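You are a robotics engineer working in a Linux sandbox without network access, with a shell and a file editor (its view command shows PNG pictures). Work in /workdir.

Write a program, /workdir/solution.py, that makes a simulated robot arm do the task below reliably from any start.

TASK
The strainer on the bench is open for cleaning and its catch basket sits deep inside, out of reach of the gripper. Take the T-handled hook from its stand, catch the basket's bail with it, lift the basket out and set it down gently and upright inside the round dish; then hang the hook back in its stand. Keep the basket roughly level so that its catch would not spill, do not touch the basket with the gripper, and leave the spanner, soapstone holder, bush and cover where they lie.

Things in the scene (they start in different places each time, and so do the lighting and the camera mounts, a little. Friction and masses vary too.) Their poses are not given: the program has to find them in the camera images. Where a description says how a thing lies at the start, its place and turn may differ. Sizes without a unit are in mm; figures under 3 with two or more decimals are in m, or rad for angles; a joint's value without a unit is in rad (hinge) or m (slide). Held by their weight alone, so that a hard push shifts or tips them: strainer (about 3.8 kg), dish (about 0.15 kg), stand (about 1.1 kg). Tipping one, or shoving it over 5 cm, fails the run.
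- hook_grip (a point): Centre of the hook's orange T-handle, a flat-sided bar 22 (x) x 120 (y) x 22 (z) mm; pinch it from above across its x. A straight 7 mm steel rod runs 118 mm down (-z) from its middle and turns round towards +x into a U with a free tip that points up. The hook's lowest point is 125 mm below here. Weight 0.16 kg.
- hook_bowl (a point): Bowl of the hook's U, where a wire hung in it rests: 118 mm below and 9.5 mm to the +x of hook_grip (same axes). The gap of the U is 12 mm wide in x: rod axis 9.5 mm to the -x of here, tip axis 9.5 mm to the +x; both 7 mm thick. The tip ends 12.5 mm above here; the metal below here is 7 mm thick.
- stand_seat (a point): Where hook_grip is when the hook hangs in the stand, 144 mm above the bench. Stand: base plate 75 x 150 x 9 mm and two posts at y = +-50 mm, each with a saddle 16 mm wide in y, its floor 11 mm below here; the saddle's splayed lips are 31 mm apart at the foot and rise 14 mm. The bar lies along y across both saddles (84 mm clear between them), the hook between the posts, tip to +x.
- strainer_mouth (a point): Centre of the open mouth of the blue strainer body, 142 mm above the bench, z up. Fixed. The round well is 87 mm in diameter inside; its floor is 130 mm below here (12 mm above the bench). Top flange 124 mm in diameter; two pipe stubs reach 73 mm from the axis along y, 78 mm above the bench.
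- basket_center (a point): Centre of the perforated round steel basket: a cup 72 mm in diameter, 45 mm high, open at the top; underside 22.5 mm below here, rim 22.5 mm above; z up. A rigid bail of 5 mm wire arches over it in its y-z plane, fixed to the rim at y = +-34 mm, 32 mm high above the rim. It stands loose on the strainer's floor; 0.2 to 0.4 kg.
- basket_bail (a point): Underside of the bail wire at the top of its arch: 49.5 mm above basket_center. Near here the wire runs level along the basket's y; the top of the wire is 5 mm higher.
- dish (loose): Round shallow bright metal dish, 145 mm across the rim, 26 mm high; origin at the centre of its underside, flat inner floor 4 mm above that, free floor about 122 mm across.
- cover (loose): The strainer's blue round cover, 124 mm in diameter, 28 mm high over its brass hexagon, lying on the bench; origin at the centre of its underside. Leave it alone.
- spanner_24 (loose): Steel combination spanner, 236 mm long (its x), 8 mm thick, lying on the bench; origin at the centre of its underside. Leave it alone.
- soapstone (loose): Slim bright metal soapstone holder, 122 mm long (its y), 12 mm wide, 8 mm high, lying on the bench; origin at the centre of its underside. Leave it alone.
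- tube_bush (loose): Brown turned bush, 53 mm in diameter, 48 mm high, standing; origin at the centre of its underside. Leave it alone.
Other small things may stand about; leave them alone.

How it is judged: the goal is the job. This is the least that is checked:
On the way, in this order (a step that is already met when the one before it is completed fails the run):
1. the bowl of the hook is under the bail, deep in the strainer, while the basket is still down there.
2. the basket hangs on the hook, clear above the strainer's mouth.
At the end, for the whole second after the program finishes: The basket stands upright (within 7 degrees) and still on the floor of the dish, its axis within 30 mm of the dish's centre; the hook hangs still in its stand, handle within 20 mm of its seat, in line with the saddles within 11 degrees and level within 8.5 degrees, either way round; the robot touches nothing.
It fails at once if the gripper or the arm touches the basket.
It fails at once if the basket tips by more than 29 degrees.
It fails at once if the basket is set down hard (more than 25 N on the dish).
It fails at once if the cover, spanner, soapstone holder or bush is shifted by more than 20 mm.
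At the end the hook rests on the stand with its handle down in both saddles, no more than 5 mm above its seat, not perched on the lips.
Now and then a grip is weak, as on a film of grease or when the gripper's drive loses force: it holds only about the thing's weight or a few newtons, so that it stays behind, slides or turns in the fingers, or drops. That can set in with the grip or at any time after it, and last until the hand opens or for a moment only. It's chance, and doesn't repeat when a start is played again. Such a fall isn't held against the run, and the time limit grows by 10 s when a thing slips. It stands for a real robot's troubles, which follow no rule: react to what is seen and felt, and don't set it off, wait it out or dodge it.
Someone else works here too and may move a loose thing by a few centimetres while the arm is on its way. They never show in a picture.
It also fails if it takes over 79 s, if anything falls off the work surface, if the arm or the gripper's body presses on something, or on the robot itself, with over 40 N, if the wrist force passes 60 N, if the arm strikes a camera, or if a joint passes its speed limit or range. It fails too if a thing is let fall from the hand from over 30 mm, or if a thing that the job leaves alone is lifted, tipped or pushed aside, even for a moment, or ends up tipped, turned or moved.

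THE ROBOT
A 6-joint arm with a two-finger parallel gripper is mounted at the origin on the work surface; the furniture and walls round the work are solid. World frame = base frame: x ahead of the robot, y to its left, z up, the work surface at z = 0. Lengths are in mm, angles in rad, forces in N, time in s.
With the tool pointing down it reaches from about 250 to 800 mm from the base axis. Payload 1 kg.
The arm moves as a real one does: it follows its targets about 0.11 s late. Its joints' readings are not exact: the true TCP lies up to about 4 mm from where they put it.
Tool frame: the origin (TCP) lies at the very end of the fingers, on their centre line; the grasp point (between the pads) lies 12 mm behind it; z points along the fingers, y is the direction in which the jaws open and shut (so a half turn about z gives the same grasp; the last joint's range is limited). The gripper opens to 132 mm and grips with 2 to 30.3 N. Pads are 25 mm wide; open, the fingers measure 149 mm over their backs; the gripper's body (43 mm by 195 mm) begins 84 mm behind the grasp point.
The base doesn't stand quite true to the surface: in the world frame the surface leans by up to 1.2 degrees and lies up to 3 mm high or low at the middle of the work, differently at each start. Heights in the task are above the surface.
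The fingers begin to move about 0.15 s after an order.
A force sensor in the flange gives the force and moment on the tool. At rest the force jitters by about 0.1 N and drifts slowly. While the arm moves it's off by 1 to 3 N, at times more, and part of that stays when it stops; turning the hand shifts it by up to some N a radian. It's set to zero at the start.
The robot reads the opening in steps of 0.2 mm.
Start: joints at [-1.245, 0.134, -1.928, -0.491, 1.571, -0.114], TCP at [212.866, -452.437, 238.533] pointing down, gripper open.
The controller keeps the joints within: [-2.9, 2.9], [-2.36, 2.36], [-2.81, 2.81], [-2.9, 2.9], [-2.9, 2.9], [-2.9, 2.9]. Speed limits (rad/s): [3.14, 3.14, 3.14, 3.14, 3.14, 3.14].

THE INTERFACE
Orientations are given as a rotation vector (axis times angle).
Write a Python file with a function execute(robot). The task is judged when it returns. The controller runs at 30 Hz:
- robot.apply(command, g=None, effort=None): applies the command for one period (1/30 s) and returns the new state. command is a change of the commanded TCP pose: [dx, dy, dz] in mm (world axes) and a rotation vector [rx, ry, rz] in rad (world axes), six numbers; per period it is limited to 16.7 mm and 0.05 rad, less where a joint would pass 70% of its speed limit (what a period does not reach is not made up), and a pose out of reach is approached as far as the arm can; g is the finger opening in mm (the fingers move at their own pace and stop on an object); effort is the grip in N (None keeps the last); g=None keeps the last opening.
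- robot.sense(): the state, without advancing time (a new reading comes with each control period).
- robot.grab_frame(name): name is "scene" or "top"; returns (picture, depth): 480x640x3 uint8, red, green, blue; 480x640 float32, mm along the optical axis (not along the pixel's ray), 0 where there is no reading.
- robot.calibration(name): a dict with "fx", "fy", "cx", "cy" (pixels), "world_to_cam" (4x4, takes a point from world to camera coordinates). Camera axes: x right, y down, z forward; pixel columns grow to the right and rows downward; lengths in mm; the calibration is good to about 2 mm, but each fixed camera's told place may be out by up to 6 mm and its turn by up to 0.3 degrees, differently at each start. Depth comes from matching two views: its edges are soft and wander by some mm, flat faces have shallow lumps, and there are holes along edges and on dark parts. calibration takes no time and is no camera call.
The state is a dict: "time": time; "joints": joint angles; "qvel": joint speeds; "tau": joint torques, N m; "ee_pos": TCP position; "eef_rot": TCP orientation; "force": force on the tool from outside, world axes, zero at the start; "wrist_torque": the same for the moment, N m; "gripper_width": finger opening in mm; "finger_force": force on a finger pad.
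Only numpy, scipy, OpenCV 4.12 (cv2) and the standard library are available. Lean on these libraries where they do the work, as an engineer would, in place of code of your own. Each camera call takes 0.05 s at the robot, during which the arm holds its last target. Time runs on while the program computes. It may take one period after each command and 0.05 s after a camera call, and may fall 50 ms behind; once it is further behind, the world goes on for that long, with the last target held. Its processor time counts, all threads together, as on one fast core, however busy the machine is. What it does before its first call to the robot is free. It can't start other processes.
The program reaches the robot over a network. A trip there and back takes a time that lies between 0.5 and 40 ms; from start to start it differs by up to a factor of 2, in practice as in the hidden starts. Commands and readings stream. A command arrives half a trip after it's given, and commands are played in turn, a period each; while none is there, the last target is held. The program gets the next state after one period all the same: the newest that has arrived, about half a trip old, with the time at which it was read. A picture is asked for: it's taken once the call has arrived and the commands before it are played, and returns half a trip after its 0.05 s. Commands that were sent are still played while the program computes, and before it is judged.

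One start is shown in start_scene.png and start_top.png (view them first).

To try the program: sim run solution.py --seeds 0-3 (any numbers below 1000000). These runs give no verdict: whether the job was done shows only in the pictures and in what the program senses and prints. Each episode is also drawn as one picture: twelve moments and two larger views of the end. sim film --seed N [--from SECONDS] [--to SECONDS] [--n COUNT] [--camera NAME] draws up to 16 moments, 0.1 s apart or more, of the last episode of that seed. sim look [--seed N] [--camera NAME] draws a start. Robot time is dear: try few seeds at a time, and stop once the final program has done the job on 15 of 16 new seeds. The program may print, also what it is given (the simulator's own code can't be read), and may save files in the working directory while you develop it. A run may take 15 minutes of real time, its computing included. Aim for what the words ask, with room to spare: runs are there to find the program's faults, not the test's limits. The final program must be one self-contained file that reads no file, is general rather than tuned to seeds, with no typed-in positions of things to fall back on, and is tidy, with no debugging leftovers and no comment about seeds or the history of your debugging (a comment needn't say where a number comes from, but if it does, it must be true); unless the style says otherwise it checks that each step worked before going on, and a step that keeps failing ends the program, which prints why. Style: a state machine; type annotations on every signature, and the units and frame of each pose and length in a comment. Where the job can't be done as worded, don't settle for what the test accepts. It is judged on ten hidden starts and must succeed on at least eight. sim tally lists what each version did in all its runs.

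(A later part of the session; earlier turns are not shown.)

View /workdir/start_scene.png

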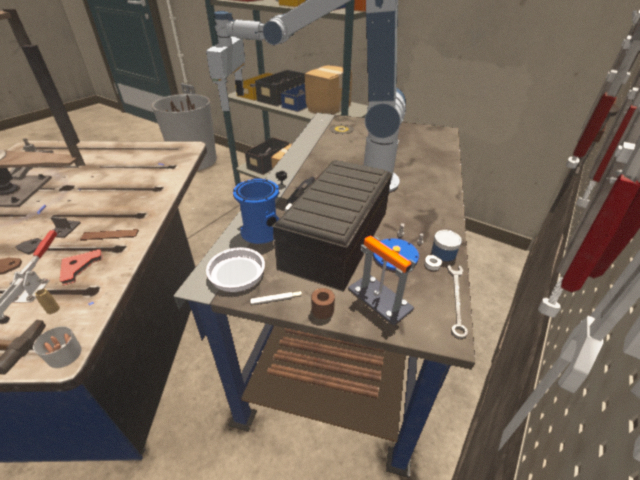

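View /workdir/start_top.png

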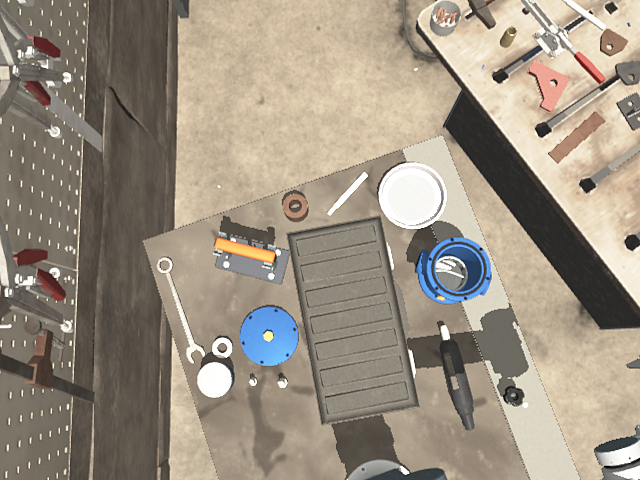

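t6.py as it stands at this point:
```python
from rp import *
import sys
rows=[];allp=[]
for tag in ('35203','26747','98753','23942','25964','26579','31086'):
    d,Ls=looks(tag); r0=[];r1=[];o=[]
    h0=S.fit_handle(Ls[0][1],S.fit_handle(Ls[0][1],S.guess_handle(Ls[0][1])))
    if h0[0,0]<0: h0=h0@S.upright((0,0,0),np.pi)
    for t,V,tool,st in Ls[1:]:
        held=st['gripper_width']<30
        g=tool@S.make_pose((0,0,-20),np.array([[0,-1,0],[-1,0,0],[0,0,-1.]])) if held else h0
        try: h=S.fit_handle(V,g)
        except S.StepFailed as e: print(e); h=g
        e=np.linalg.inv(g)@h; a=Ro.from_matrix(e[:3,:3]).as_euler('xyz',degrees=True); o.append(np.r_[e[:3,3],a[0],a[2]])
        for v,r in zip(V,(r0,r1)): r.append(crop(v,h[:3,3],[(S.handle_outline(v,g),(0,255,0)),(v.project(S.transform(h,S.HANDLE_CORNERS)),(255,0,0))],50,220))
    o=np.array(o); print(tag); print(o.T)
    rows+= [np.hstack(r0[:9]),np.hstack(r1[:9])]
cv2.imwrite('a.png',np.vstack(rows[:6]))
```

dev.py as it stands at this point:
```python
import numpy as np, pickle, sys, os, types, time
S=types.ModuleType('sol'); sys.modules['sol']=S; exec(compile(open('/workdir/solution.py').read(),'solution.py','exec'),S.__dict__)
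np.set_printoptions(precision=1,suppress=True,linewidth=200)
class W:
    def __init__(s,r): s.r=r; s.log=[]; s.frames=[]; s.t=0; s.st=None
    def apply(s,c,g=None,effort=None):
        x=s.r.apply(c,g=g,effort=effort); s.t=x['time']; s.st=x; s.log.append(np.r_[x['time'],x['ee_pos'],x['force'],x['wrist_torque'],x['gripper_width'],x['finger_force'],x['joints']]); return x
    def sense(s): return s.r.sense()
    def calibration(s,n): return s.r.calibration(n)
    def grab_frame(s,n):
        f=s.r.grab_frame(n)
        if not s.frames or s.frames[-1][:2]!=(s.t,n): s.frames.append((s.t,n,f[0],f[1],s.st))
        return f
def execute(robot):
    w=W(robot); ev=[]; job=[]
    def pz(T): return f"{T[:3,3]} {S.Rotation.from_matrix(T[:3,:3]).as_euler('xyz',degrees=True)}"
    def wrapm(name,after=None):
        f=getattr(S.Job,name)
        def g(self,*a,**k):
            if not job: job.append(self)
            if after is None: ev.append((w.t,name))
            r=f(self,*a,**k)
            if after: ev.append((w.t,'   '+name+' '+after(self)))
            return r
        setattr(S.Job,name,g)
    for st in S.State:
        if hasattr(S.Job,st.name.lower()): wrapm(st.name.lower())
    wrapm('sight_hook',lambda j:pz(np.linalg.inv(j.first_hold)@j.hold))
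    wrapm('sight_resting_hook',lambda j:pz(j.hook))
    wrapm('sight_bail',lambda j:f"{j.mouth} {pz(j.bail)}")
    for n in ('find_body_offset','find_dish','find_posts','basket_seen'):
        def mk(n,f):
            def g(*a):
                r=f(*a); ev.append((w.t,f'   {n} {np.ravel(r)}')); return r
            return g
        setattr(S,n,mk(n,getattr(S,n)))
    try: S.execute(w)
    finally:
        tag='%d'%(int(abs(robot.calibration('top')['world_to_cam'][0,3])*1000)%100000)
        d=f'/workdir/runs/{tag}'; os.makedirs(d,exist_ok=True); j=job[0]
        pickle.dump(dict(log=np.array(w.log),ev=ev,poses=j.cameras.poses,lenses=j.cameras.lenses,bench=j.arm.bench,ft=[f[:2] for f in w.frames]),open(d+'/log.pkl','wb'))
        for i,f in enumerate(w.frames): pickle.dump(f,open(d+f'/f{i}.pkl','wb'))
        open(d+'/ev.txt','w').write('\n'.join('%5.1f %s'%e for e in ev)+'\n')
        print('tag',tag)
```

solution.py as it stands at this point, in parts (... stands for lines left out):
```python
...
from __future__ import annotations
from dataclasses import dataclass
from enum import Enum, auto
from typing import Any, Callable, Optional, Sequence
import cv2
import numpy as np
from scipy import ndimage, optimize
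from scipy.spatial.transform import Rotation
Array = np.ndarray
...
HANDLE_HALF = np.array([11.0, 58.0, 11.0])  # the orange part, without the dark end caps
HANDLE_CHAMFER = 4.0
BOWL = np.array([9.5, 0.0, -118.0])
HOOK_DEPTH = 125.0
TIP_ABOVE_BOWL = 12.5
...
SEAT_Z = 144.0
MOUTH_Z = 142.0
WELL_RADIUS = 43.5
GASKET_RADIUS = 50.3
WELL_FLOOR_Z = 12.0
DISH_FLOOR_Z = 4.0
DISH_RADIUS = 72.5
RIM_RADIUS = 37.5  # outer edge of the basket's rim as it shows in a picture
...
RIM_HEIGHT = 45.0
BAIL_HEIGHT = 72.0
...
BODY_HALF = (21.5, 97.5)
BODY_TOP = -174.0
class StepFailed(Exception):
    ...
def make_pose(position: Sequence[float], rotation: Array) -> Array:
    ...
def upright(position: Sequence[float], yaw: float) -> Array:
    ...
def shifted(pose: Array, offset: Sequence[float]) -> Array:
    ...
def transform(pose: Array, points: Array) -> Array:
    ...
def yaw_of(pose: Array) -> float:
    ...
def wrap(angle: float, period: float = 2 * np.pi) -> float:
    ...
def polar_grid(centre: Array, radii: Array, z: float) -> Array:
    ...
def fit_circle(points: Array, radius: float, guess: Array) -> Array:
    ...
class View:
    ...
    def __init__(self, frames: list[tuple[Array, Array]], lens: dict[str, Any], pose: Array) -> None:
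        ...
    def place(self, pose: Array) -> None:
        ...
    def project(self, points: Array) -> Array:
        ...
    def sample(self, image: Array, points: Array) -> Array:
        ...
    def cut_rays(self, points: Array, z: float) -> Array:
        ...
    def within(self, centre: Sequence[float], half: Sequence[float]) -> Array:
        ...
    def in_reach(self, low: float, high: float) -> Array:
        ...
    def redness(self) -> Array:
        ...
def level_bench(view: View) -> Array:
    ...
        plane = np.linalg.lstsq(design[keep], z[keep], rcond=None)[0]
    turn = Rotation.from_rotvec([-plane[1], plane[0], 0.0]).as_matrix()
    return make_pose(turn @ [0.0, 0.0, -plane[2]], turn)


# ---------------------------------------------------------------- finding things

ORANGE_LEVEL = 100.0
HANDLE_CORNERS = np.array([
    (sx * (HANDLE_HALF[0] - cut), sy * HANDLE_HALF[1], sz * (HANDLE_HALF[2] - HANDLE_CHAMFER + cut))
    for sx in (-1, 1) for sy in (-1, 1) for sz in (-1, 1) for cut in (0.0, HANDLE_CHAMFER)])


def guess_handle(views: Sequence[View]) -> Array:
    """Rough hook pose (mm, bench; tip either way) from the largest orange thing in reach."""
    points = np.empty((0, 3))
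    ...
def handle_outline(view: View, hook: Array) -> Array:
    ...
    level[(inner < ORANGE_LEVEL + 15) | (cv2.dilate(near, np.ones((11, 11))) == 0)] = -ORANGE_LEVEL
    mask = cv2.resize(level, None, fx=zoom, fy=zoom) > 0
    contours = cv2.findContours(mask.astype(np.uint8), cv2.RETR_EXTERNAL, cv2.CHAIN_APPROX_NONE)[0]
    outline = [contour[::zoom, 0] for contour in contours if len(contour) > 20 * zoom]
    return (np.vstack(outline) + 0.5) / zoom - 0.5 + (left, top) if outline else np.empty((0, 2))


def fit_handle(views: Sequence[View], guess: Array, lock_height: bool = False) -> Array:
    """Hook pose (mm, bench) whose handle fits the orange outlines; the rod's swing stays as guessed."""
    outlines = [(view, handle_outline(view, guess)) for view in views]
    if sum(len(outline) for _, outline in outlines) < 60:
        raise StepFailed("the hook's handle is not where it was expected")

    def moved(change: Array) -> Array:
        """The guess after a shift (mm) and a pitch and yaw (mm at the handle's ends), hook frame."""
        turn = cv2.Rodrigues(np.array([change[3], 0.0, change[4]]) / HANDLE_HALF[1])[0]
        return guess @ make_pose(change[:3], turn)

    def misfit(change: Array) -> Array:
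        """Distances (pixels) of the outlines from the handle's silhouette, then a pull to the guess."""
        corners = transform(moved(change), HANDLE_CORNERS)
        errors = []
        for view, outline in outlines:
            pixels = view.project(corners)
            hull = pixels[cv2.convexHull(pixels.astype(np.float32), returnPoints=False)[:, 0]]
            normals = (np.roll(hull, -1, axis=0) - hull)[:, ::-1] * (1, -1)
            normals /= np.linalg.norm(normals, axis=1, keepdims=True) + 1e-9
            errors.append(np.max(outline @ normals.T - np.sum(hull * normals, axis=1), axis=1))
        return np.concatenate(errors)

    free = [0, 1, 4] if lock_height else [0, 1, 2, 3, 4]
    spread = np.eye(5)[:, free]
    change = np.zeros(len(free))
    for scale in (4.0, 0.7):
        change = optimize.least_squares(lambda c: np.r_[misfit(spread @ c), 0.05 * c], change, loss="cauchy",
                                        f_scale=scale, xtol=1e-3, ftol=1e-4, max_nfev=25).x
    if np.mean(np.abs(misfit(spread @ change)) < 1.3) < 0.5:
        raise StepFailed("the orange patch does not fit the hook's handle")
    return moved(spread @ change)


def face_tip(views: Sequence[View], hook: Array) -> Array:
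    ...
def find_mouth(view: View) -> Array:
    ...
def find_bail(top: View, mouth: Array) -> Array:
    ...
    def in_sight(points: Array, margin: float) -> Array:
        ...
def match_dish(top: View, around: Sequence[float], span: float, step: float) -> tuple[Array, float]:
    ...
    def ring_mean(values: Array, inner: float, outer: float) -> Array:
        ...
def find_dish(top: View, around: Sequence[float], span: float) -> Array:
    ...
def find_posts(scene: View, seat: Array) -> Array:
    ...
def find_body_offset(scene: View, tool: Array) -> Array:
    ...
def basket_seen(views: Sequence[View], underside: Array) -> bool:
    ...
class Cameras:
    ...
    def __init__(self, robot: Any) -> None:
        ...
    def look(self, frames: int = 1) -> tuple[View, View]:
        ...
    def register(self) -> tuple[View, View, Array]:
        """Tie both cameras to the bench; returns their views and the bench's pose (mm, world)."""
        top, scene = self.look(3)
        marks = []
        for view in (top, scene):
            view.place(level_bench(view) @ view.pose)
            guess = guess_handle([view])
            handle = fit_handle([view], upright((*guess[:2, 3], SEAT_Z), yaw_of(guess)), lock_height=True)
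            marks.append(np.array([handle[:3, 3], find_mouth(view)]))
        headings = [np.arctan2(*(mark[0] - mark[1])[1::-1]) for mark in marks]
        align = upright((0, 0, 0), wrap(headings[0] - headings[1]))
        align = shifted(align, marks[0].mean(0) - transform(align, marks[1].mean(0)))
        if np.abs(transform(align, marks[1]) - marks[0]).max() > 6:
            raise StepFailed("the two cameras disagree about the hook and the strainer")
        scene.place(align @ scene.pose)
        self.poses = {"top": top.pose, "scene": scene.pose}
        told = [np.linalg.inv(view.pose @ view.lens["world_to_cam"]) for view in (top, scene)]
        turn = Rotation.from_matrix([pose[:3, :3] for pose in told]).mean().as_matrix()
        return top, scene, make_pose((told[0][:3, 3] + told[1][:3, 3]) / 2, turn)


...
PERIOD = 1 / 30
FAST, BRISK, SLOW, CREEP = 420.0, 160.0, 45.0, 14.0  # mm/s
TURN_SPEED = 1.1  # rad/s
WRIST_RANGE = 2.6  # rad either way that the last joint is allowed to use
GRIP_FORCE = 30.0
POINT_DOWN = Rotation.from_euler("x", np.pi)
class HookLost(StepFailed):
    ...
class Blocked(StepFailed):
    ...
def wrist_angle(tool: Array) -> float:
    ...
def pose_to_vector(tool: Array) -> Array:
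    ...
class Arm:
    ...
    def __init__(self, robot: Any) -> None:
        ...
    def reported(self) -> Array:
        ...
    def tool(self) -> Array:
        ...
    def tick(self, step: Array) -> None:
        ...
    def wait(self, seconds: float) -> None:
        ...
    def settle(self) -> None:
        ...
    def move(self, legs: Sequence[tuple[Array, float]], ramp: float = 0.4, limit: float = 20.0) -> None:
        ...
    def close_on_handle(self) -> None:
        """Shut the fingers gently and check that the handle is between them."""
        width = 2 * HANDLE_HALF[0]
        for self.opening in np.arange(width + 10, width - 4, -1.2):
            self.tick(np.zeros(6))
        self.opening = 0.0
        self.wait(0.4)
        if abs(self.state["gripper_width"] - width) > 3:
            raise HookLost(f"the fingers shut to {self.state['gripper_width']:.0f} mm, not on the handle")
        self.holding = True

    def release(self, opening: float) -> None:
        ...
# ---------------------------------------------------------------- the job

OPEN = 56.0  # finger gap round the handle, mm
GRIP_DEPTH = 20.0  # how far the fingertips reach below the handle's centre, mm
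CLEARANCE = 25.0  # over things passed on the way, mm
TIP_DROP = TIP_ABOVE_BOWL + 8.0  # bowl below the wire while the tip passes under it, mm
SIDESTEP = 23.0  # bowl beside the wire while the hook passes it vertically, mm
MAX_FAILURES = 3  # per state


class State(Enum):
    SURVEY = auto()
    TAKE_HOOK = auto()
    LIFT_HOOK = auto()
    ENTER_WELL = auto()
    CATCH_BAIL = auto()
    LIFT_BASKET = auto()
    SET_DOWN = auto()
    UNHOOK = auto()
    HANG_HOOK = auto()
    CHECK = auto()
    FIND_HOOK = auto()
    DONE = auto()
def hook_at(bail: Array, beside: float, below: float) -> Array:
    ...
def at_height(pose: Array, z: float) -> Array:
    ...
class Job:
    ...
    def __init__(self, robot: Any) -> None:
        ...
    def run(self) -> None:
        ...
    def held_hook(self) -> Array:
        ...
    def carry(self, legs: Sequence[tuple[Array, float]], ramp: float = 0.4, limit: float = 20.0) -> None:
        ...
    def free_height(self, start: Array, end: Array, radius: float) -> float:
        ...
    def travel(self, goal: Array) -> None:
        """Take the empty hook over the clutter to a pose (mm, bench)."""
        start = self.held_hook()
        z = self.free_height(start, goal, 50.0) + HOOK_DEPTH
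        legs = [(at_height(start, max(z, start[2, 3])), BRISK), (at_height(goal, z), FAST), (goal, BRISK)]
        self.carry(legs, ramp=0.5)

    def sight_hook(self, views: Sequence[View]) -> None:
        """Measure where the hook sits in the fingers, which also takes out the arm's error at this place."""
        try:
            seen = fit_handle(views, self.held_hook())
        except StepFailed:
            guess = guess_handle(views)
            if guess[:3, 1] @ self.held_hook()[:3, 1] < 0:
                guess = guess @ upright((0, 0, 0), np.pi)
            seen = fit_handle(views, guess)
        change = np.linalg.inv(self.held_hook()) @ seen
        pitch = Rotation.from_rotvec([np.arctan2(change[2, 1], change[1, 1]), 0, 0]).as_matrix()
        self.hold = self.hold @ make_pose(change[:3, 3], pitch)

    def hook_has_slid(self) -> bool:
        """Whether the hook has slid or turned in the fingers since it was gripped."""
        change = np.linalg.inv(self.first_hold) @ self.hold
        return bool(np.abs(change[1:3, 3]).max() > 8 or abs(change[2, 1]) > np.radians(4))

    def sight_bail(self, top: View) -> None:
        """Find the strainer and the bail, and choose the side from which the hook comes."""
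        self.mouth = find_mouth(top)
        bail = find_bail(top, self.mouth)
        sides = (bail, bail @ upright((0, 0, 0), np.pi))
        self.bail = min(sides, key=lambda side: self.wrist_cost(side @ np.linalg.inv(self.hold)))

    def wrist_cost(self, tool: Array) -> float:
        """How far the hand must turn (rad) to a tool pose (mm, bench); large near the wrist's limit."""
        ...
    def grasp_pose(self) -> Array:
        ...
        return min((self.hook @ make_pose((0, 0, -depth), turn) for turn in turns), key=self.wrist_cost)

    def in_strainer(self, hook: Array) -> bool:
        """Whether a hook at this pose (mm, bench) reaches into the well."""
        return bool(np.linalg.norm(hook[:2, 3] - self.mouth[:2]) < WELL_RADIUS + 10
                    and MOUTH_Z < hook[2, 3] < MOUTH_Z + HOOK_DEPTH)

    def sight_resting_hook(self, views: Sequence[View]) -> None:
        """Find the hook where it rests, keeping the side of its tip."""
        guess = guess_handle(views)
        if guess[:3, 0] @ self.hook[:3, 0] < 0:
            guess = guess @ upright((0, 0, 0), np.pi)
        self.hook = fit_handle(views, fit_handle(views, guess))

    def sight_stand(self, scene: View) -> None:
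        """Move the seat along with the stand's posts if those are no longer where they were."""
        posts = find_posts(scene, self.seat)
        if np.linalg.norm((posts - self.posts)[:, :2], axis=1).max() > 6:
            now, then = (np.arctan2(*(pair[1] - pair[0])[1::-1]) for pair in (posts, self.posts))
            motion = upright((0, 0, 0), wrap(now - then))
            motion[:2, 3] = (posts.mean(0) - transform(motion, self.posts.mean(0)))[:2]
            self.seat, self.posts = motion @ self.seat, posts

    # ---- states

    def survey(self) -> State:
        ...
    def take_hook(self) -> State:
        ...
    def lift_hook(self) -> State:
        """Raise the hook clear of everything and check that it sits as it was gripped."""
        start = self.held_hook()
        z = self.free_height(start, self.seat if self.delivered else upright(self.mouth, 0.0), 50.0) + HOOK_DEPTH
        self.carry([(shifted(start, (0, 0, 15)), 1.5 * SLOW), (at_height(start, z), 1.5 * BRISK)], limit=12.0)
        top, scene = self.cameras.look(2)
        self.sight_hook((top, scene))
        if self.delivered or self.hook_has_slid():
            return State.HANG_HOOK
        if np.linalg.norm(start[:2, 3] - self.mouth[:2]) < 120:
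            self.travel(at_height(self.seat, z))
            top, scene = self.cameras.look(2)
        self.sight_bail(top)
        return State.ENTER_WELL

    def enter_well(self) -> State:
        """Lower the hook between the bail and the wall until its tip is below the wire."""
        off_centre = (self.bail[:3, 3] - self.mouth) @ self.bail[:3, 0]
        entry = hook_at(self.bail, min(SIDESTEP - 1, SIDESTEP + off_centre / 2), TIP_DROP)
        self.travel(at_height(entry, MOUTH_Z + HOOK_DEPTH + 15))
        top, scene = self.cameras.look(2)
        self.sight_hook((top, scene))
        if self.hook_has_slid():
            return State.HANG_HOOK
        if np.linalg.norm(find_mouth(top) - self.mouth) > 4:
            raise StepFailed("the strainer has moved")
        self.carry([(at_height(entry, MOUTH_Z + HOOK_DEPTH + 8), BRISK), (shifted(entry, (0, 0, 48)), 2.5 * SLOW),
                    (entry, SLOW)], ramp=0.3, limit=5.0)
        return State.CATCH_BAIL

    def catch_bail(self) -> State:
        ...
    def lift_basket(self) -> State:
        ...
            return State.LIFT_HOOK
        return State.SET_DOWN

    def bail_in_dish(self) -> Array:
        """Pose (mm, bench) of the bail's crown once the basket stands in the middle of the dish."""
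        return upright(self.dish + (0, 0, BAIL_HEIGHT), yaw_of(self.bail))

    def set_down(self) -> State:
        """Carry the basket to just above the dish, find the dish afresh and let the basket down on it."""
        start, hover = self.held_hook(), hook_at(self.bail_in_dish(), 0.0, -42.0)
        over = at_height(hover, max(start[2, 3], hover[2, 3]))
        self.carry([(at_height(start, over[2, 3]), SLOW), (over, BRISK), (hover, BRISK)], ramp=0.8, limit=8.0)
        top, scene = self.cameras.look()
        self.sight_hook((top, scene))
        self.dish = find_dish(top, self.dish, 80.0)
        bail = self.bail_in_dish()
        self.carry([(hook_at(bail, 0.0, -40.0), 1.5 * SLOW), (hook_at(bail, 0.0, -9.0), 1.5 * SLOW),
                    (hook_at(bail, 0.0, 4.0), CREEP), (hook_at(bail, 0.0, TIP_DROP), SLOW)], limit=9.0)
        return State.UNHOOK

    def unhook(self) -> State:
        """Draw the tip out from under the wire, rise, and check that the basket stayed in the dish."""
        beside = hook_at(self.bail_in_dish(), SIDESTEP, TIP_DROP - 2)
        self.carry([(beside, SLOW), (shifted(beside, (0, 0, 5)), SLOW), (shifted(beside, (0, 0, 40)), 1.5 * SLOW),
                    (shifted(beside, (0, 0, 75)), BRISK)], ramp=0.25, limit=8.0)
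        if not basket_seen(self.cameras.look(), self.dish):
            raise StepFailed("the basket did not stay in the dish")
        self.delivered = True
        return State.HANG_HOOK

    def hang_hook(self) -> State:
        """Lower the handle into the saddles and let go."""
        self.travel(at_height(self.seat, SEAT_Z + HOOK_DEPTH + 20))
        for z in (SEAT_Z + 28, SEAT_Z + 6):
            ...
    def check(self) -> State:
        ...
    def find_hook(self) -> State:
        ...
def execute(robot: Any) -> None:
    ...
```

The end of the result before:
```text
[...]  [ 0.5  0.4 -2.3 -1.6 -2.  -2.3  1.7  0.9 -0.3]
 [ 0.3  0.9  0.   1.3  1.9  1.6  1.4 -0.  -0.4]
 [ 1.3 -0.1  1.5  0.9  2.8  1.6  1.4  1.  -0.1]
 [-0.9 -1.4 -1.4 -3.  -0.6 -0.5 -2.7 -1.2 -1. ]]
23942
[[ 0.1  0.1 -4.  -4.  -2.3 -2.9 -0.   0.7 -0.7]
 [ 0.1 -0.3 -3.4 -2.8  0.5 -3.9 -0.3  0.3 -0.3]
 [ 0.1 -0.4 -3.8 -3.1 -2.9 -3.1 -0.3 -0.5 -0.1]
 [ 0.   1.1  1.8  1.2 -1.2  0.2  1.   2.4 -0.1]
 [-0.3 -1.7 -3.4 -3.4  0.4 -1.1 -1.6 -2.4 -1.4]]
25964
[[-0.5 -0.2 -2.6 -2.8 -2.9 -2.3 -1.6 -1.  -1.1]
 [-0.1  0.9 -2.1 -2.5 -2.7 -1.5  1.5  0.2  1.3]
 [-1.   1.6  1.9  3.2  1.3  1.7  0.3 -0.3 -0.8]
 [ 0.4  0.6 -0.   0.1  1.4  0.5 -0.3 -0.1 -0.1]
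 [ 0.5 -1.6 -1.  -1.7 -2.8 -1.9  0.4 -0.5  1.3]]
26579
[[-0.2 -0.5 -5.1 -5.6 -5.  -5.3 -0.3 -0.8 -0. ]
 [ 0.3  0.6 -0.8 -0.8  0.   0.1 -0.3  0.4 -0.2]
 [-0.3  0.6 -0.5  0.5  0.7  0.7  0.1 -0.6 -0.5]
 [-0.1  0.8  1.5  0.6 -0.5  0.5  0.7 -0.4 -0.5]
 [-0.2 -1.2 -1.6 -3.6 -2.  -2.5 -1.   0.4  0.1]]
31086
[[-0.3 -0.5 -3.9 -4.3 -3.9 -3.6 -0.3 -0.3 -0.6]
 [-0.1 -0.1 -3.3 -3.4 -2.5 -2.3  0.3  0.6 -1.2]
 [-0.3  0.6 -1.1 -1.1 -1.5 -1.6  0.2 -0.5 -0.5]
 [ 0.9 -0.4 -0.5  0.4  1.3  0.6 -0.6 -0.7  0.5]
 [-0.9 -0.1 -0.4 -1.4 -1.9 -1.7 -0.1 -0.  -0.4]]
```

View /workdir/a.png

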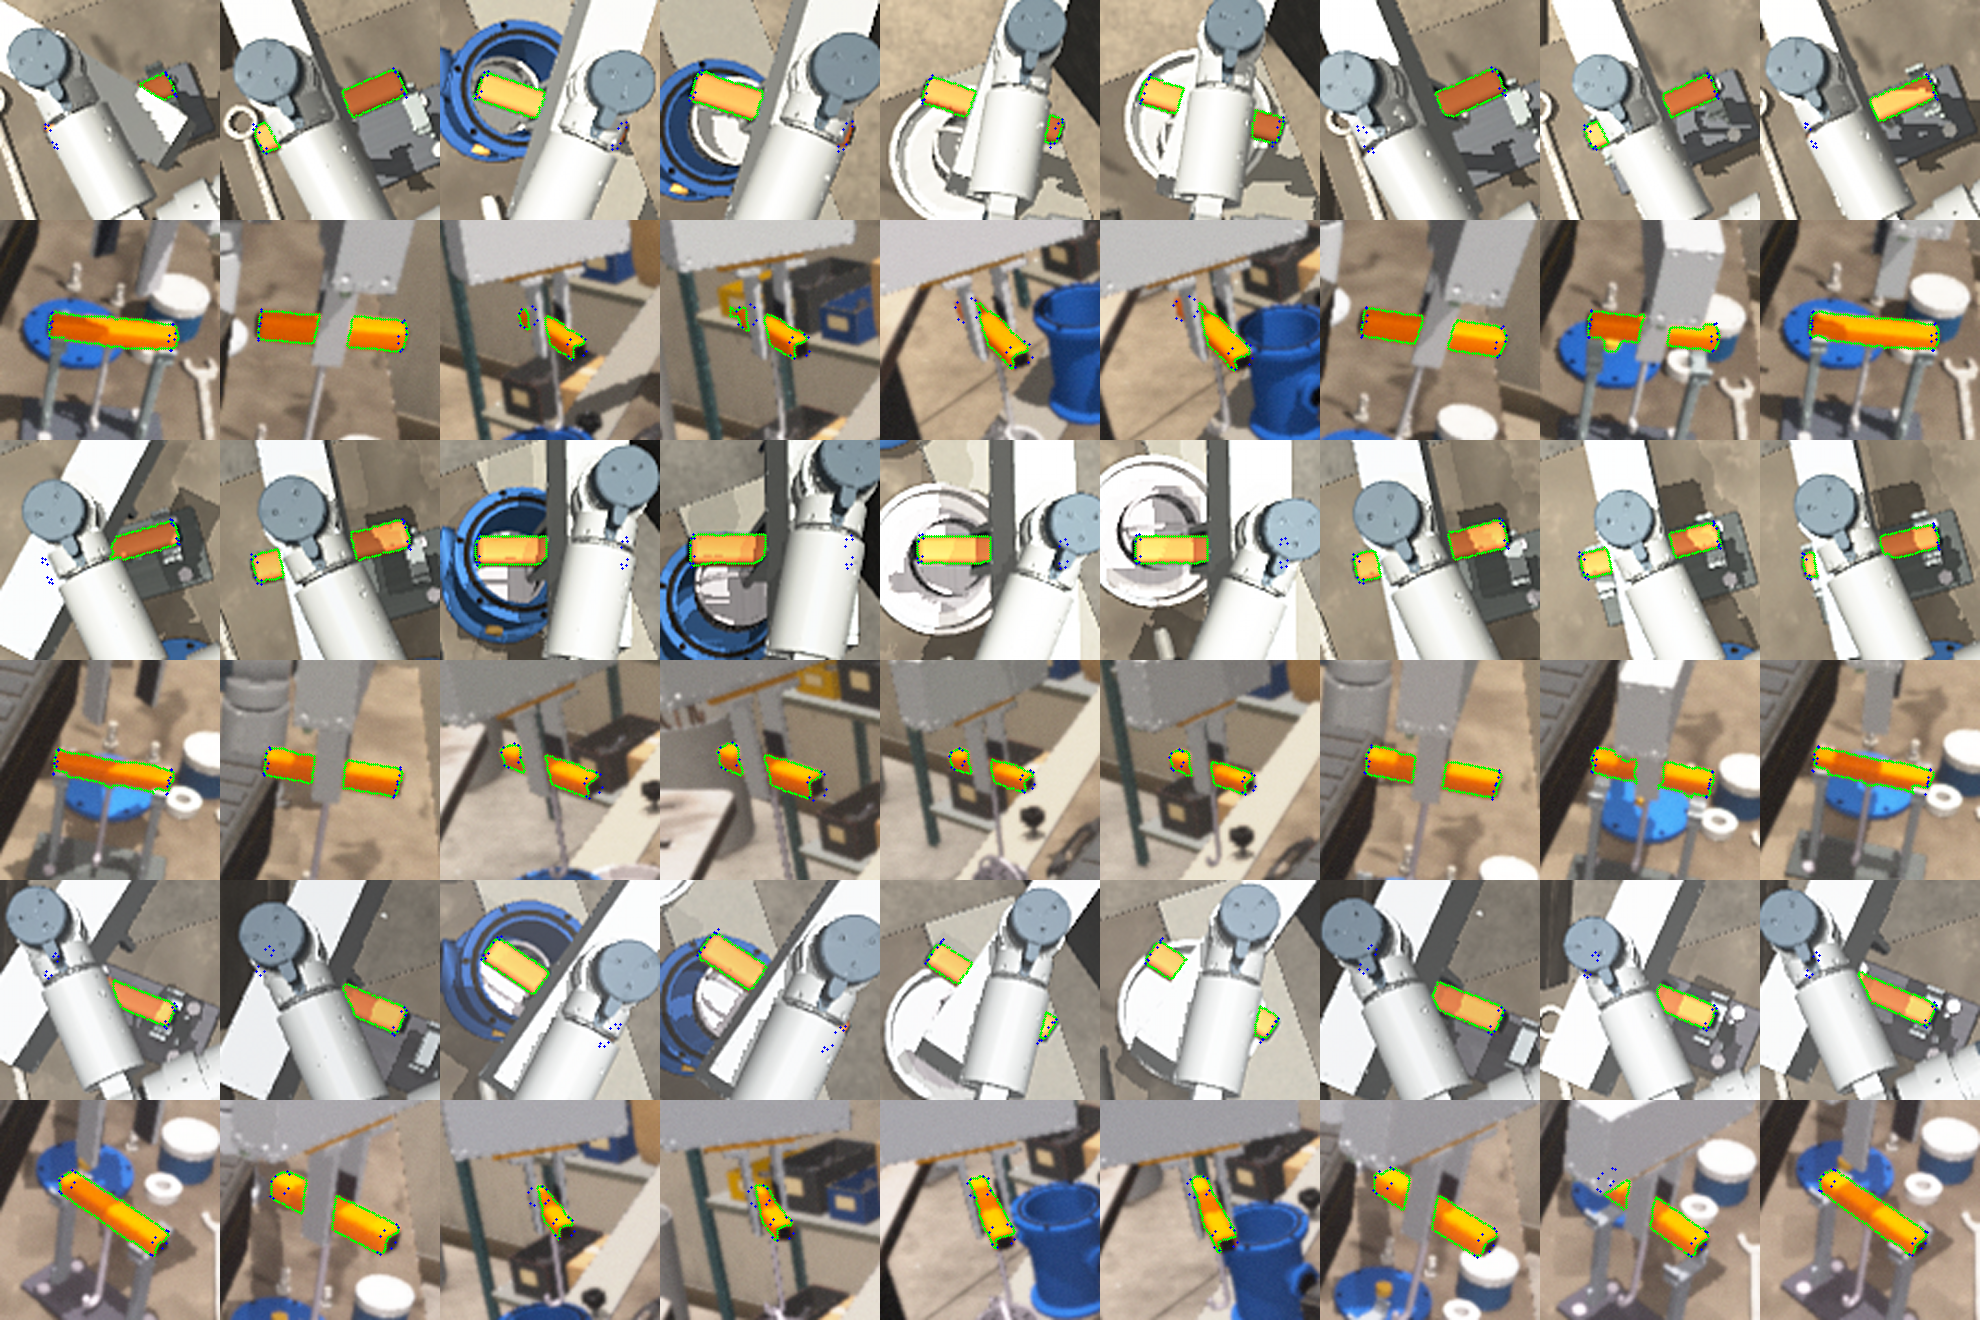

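```bash
cd /workdir; python3 - <<'E'
s=open('solution.py').read()
s=s.replace('''def fit_handle(views: Sequence[View], guess: Array, lock_height: bool = False) -> Array:
    """Hook pose (mm, bench) whose handle fits the orange outlines; the rod's swing stays as guessed."""''','''def fit_handle(views: Sequence[View], guess: Array, free: Sequence[int] = (X, Y, Z, PITCH, YAW)) -> Array:
    """Hook pose (mm, bench) whose handle fits the orange outlines; only the free motions leave the guess."""''')
s=s.replace("ORANGE_LEVEL = 100.0\n","ORANGE_LEVEL = 100.0\nX, Y, Z, PITCH, YAW = range(5)  # motions of the hook in its own frame; pitch is about x, yaw about z\n")
s=s.replace('''    free = [0, 1, 4] if lock_height else [0, 1, 2, 3, 4]
    spread = np.eye(5)[:, free]''','''    spread = np.eye(5)[:, list(free)]''')
s=s.replace('''    for scale in (4.0, 0.7):
        change = optimize.least_squares(lambda c: np.r_[misfit(spread @ c), 0.05 * c], change, loss="cauchy",''','''    for loss, scale in (("cauchy", 3.0), ("arctan", 0.9)):
        change = optimize.least_squares(lambda c: np.r_[misfit(spread @ c), 0.05 * c], change, loss=loss,''')
s=s.replace("lock_height=True","(X, Y, YAW)").replace(", then a pull to the guess","")
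open('solution.py','w').write(s)
E
sed -i 's/try: h=S.fit_handle(V,g)/try: h=S.fit_handle(V,g,(0,1,2,3) if held else (0,1,2,3,4))/' t6.py; python3 t6.py
```

```text
35203
[[-1.6 -2.2 -1.6 -1.7 -1.4 -1.1 -2.2 -1.  -0.2]
 [-0.4  0.4 -3.1 -3.  -2.9 -2.8  1.6  0.8  0.5]
 [-1.5  0.8  0.3  0.8 -1.6 -1.4  0.3 -0.6  0.4]
 [ 0.1  0.3 -1.1 -0.   3.9  4.8  0.4  0.   1.4]
 [ 0.7  0.  -0.   0.   0.   0.   0.  -0.  -0.9]]
26747
[[-1.2 -2.3 -2.8 -4.  -3.2 -3.4 -1.9 -1.5  1.3]
 [ 0.   0.1 -0.9 -1.8 -2.5 -1.8  0.4  0.1 -0.4]
 [-1.4 -2.3 -2.5 -2.9 -1.9 -1.4 -2.5 -2.9 -0.6]
 [-0.8 -2.4 -2.5 -3.  -2.4 -2.4 -2.7 -2.9  1. ]
 [ 1.9  0.  -0.   0.   0.   0.   0.   0.  -3.2]]
98753
[[-0.1 -1.6 -0.4 -1.4  0.5  0.3 -1.1 -0.6 -0.6]
 [ 0.5  0.6 -2.2 -1.3 -2.1 -2.5  2.2  0.8 -0.2]
 [-0.2  0.1  0.4  1.3  2.   1.4 -0.2 -0.9 -0.5]
 [ 0.6 -1.1  0.3 -1.5  3.2  1.6 -0.9 -0.2 -0.4]
 [-0.3 -0.  -0.  -0.   0.  -0.  -0.   0.  -0.8]]
23942
[[-0.  -1.  -2.1 -3.2 -2.3 -2.4 -1.2 -0.9 -0.9]
 [ 0.2  0.  -3.4 -2.1  1.  -3.9 -0.1  1.1 -0.2]
 [-0.1 -1.1 -2.6 -2.7 -2.9 -2.9 -1.1 -1.9 -0.3]
 [-0.3 -0.1 -0.3 -0.8 -1.2 -0.4 -0.1  0.1 -0.5]
 [ 0.  -0.  -0.   0.   0.   0.  -0.  -0.  -0.9]]
25964
[[ 0.3 -1.4 -2.  -1.9 -1.4 -1.4 -1.4 -1.3 -1.2]
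 [-0.1  1.1 -2.  -2.4 -2.4 -1.3  1.5  0.3  1.5]
 [-0.3  1.   2.1  3.5  2.2  2.3  0.5 -0.5 -0.8]
 [ 1.4 -0.2 -0.5 -0.6 -0.3 -0.6 -0.1 -0.3 -0. ]
 [-0.6 -0.   0.   0.   0.  -0.  -0.   0.   1.4]]
26579
[[-0.2 -1.1 -4.3 -4.6 -4.  -4.  -0.7 -0.6 -0. ]
 [ 0.3  0.7 -1.1 -1.   0.   0.  -0.3  0.5 -0.2]
 [-0.2  0.2 -0.4  0.8  1.1  1.2 -0.1 -0.3 -0.4]
 [-0.2  0.1  1.2 -0.8 -1.4 -0.6  0.  -0.2 -0.5]
 [-0.   0.   0.  -0.  -0.   0.  -0.   0.   0.2]]
31086
[[-0.3 -0.5 -3.7 -3.7 -3.  -2.7 -0.4 -0.4 -0.6]
 [-0.3 -0.1 -3.3 -3.4 -2.1 -1.8  0.3  0.6 -1.3]
 [-0.4  0.6 -0.9 -0.5 -1.1 -1.   0.1 -0.5 -0.4]
 [ 0.8 -0.5 -1.  -0.7  0.2 -0.4 -0.5 -0.7  0.4]
 [-0.7 -0.  -0.   0.  -0.  -0.  -0.   0.  -0.4]]
```

```bash
cd /workdir; python3 - <<'E'
s=open('solution.py').read()
def rep(a,b):
    global s
    assert s.count(a)==1,(s.count(a),a); s=s.replace(a,b)
def between(a,b,new):
    global s
    i=s.index(a); j=s.index(b,i); s=s[:i]+new+s[j:]
between("    def sight_hook(","    def sight_bail(",'''    def sight_hook(self, views: Sequence[View]) -> None:
        """Measure where the hook sits in the fingers, which also takes out the arm's error at this place."""
        expected = self.held_hook()
        try:
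            seen = fit_handle(views, expected, (X, Y, Z, PITCH))
        except StepFailed:
            rough = np.linalg.inv(expected) @ guess_handle(views)
            pitch = Rotation.from_euler("x", wrap(np.arctan2(rough[2, 1], rough[1, 1]), np.pi)).as_matrix()
            seen = fit_handle(views, expected @ make_pose(rough[:3, 3], pitch), (X, Y, Z, PITCH))
        # Pitch shows poorly when the side camera looks along the handle.
        sight_line = expected[:3, 3] - self.cameras.poses["scene"][:3, 3]
        broadside = abs(np.cos(np.arctan2(sight_line[1], sight_line[0]) - yaw_of(expected)))
        if abs(seen[:3, 1] @ expected[:3, 2]) < np.radians(2.5) / max(broadside, 0.35):
            seen = fit_handle(views, make_pose(seen[:3, 3], expected[:3, :3]), (X, Y, Z))
        self.hold = np.linalg.inv(self.arm.tool()) @ seen

    def grip_is_poor(self) -> bool:
        """Whether the fingers have lost force, or the hook has slid or turned in them since it was gripped."""
        change = np.linalg.inv(self.first_hold) @ self.hold
        return self.arm.grip_is_weak() or np.abs(change[1:3, 3]).max() > 9 or abs(change[2, 1]) > np.radians(4)

''')
s=s.replace("self.hook_has_slid()","self.grip_is_poor()")
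rep('''        self.holding = True

''','''        if self.grip_is_weak():
            raise HookLost(f"the fingers press with only {self.state['finger_force']:.1f} N")
        self.holding = True

    def grip_is_weak(self) -> bool:
        """Whether the pads press with much less than the force asked for."""
        return self.state["finger_force"] < GRIP_FORCE / 2

''')
between("    def sight_resting_hook(","    def sight_stand(",'''    def sight_resting_hook(self, views: Sequence[View]) -> None:
        """Find the hook where it rests, keeping the side of its tip, and the known pose if that still fits."""
        guess = guess_handle(views)
        if guess[:3, 0] @ self.hook[:3, 0] < 0:
            guess = guess @ upright((0, 0, 0), np.pi)
        seen = fit_handle(views, fit_handle(views, guess))
        if abs(seen[2, 1]) < np.radians(4):
            seen = fit_handle(views, upright(seen[:3, 3], yaw_of(seen)), (X, Y, Z, YAW))
        change = np.linalg.inv(self.hook) @ seen
        if np.linalg.norm(change[:3, 3]) > 2.5 or change[1, 1] < np.cos(np.radians(3)):
            self.hook = seen

''')
between("    def set_down(","    def unhook(",'''    def set_down(self) -> State:
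        """Let the basket down in stages, looking at the dish each time and following it if it has moved."""
        start, hover = self.held_hook(), hook_at(self.bail_in_dish(), 0.0, -LOWERING_GAPS[0])
        over = at_height(hover, max(start[2, 3], hover[2, 3]))
        self.carry([(at_height(start, over[2, 3]), SLOW), (over, BRISK), (hover, BRISK)], ramp=0.8, limit=8.0)
        for gap, next_gap in zip(LOWERING_GAPS, LOWERING_GAPS[1:] + (None,)):
            top, scene = self.cameras.look()
            if gap == LOWERING_GAPS[0]:
                self.sight_hook((top, scene))
            dish = find_dish(top, self.dish, 80.0)
            moved = np.linalg.norm(dish - self.dish) > DISH_TOLERANCE
            if moved or gap == LOWERING_GAPS[0]:
                self.dish = dish
            if moved:
                print("The dish has moved.")
                return State.SET_DOWN
            if next_gap is not None:
                self.carry([(hook_at(self.bail_in_dish(), 0.0, -next_gap), SLOW if next_gap > 0 else CREEP)],
                           ramp=0.25, limit=9.0)
        return State.UNHOOK

''')
rep('''        self.carry([(beside, SLOW), (shifted''','''        self.carry([(at_height(self.held_hook(), beside[2, 3] - 2), SLOW)], ramp=0.25, limit=8.0)
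        self.carry([(beside, SLOW), (shifted''')
rep("MAX_FAILURES = 3","LOWERING_GAPS = (36.0, 9.0, -3.0)  # basket above the dish's floor at each look (last: hook unloaded), mm\nDISH_TOLERANCE = 9.0  # shift of the dish that is followed, mm\nMAX_FAILURES = 3")
open('solution.py','w').write(s)

s=open('dev.py').read()
s=s.replace("        x=s.r.apply(","""        if s.inj and s.mark.get(s.inj[0]) is not None and s.t>s.mark[s.inj[0]]+s.inj[1]:
            dt=s.t-s.mark[s.inj[0]]-s.inj[1]
            if s.inj[2]=='drop':
                if dt<s.inj[3]: g=25.0
                else: s.inj=None
            else:
                if dt>s.inj[3] or g>20: s.inj=None
                else: effort=2.0
        x=s.r.apply(""").replace("s.st=None","s.st=None; s.mark={}; s.inj=eval(open('/workdir/inj.txt').read())")
s=s.replace("if after is None: ev.append((w.t,name))","if after is None: ev.append((w.t,name)); w.mark.setdefault(name,w.t)")
s=s.replace("d=f'/workdir/runs/{tag}';","tag+='_%d'%len(os.listdir('/workdir/runs')); d=f'/workdir/runs/{tag}';")
open('dev.py','w').write(s)
E
echo "('lift_basket',1.2,'drop',0.4)" > inj.txt; sim run dev.py --seeds 7
echo "('set_down',3.6,'drop',0.4)" > inj.txt; sim run dev.py --seeds 8
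echo "('enter_well',0.7,'drop',0.4)" > inj.txt; sim run dev.py --seeds 9
```

```text
seed 7: ran (50.43 s, 0.15 s of it while the program computed)
  peaks (forces smoothed over 0.04 s; joint_speed as a share of its limit): {'wrist_N': 8.54, 'joint_speed': 0.36}
  printed:
    14.6 s, LIFT_BASKET: the hook slipped out of the fingers
    37.7 s, HANG_HOOK: the motion met 8.7 N
    42.8 s, HANG_HOOK: the motion met 8.1 N
    48.9 s: the basket is in the dish and the hook in its stand.
    tag 2294_7
seed 7 drawn, picture: /workdir/pics/film_16_7.png
1 run
seed 8: ran (24.21 s, 0.15 s of it while the program computed)
  peaks (forces smoothed over 0.04 s; joint_speed as a share of its limit): {'wrist_N': 4.31, 'joint_speed': 0.5}; upsets: ['dish was moved 16 mm at 19.5 s']
  printed:
    19.7 s, SET_DOWN: the hook slipped out of the fingers
    21.1 s, FIND_HOOK: the hook has fallen over
    21.9 s, FIND_HOOK: the hook has fallen over
    22.7 s, FIND_HOOK: the hook has fallen over
    Giving up: FIND_HOOK failed 3 times.
    tag 22614_8
seed 8 drawn, picture: /workdir/pics/film_17_8.png
1 run
seed 9: ran (2.24 s)
  peaks (forces smoothed over 0.04 s; joint_speed as a share of its limit): {'wrist_N': 0.03, 'joint_speed': 0.0}
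  printed:
    0.0 s, SURVEY: the orange patch does not fit the hook's handle
    0.0 s, SURVEY: the orange patch does not fit the hook's handle
    0.0 s, SURVEY: the orange patch does not fit the hook's handle
    Giving up: SURVEY failed 3 times.
    tag 31921_9
1 run
```

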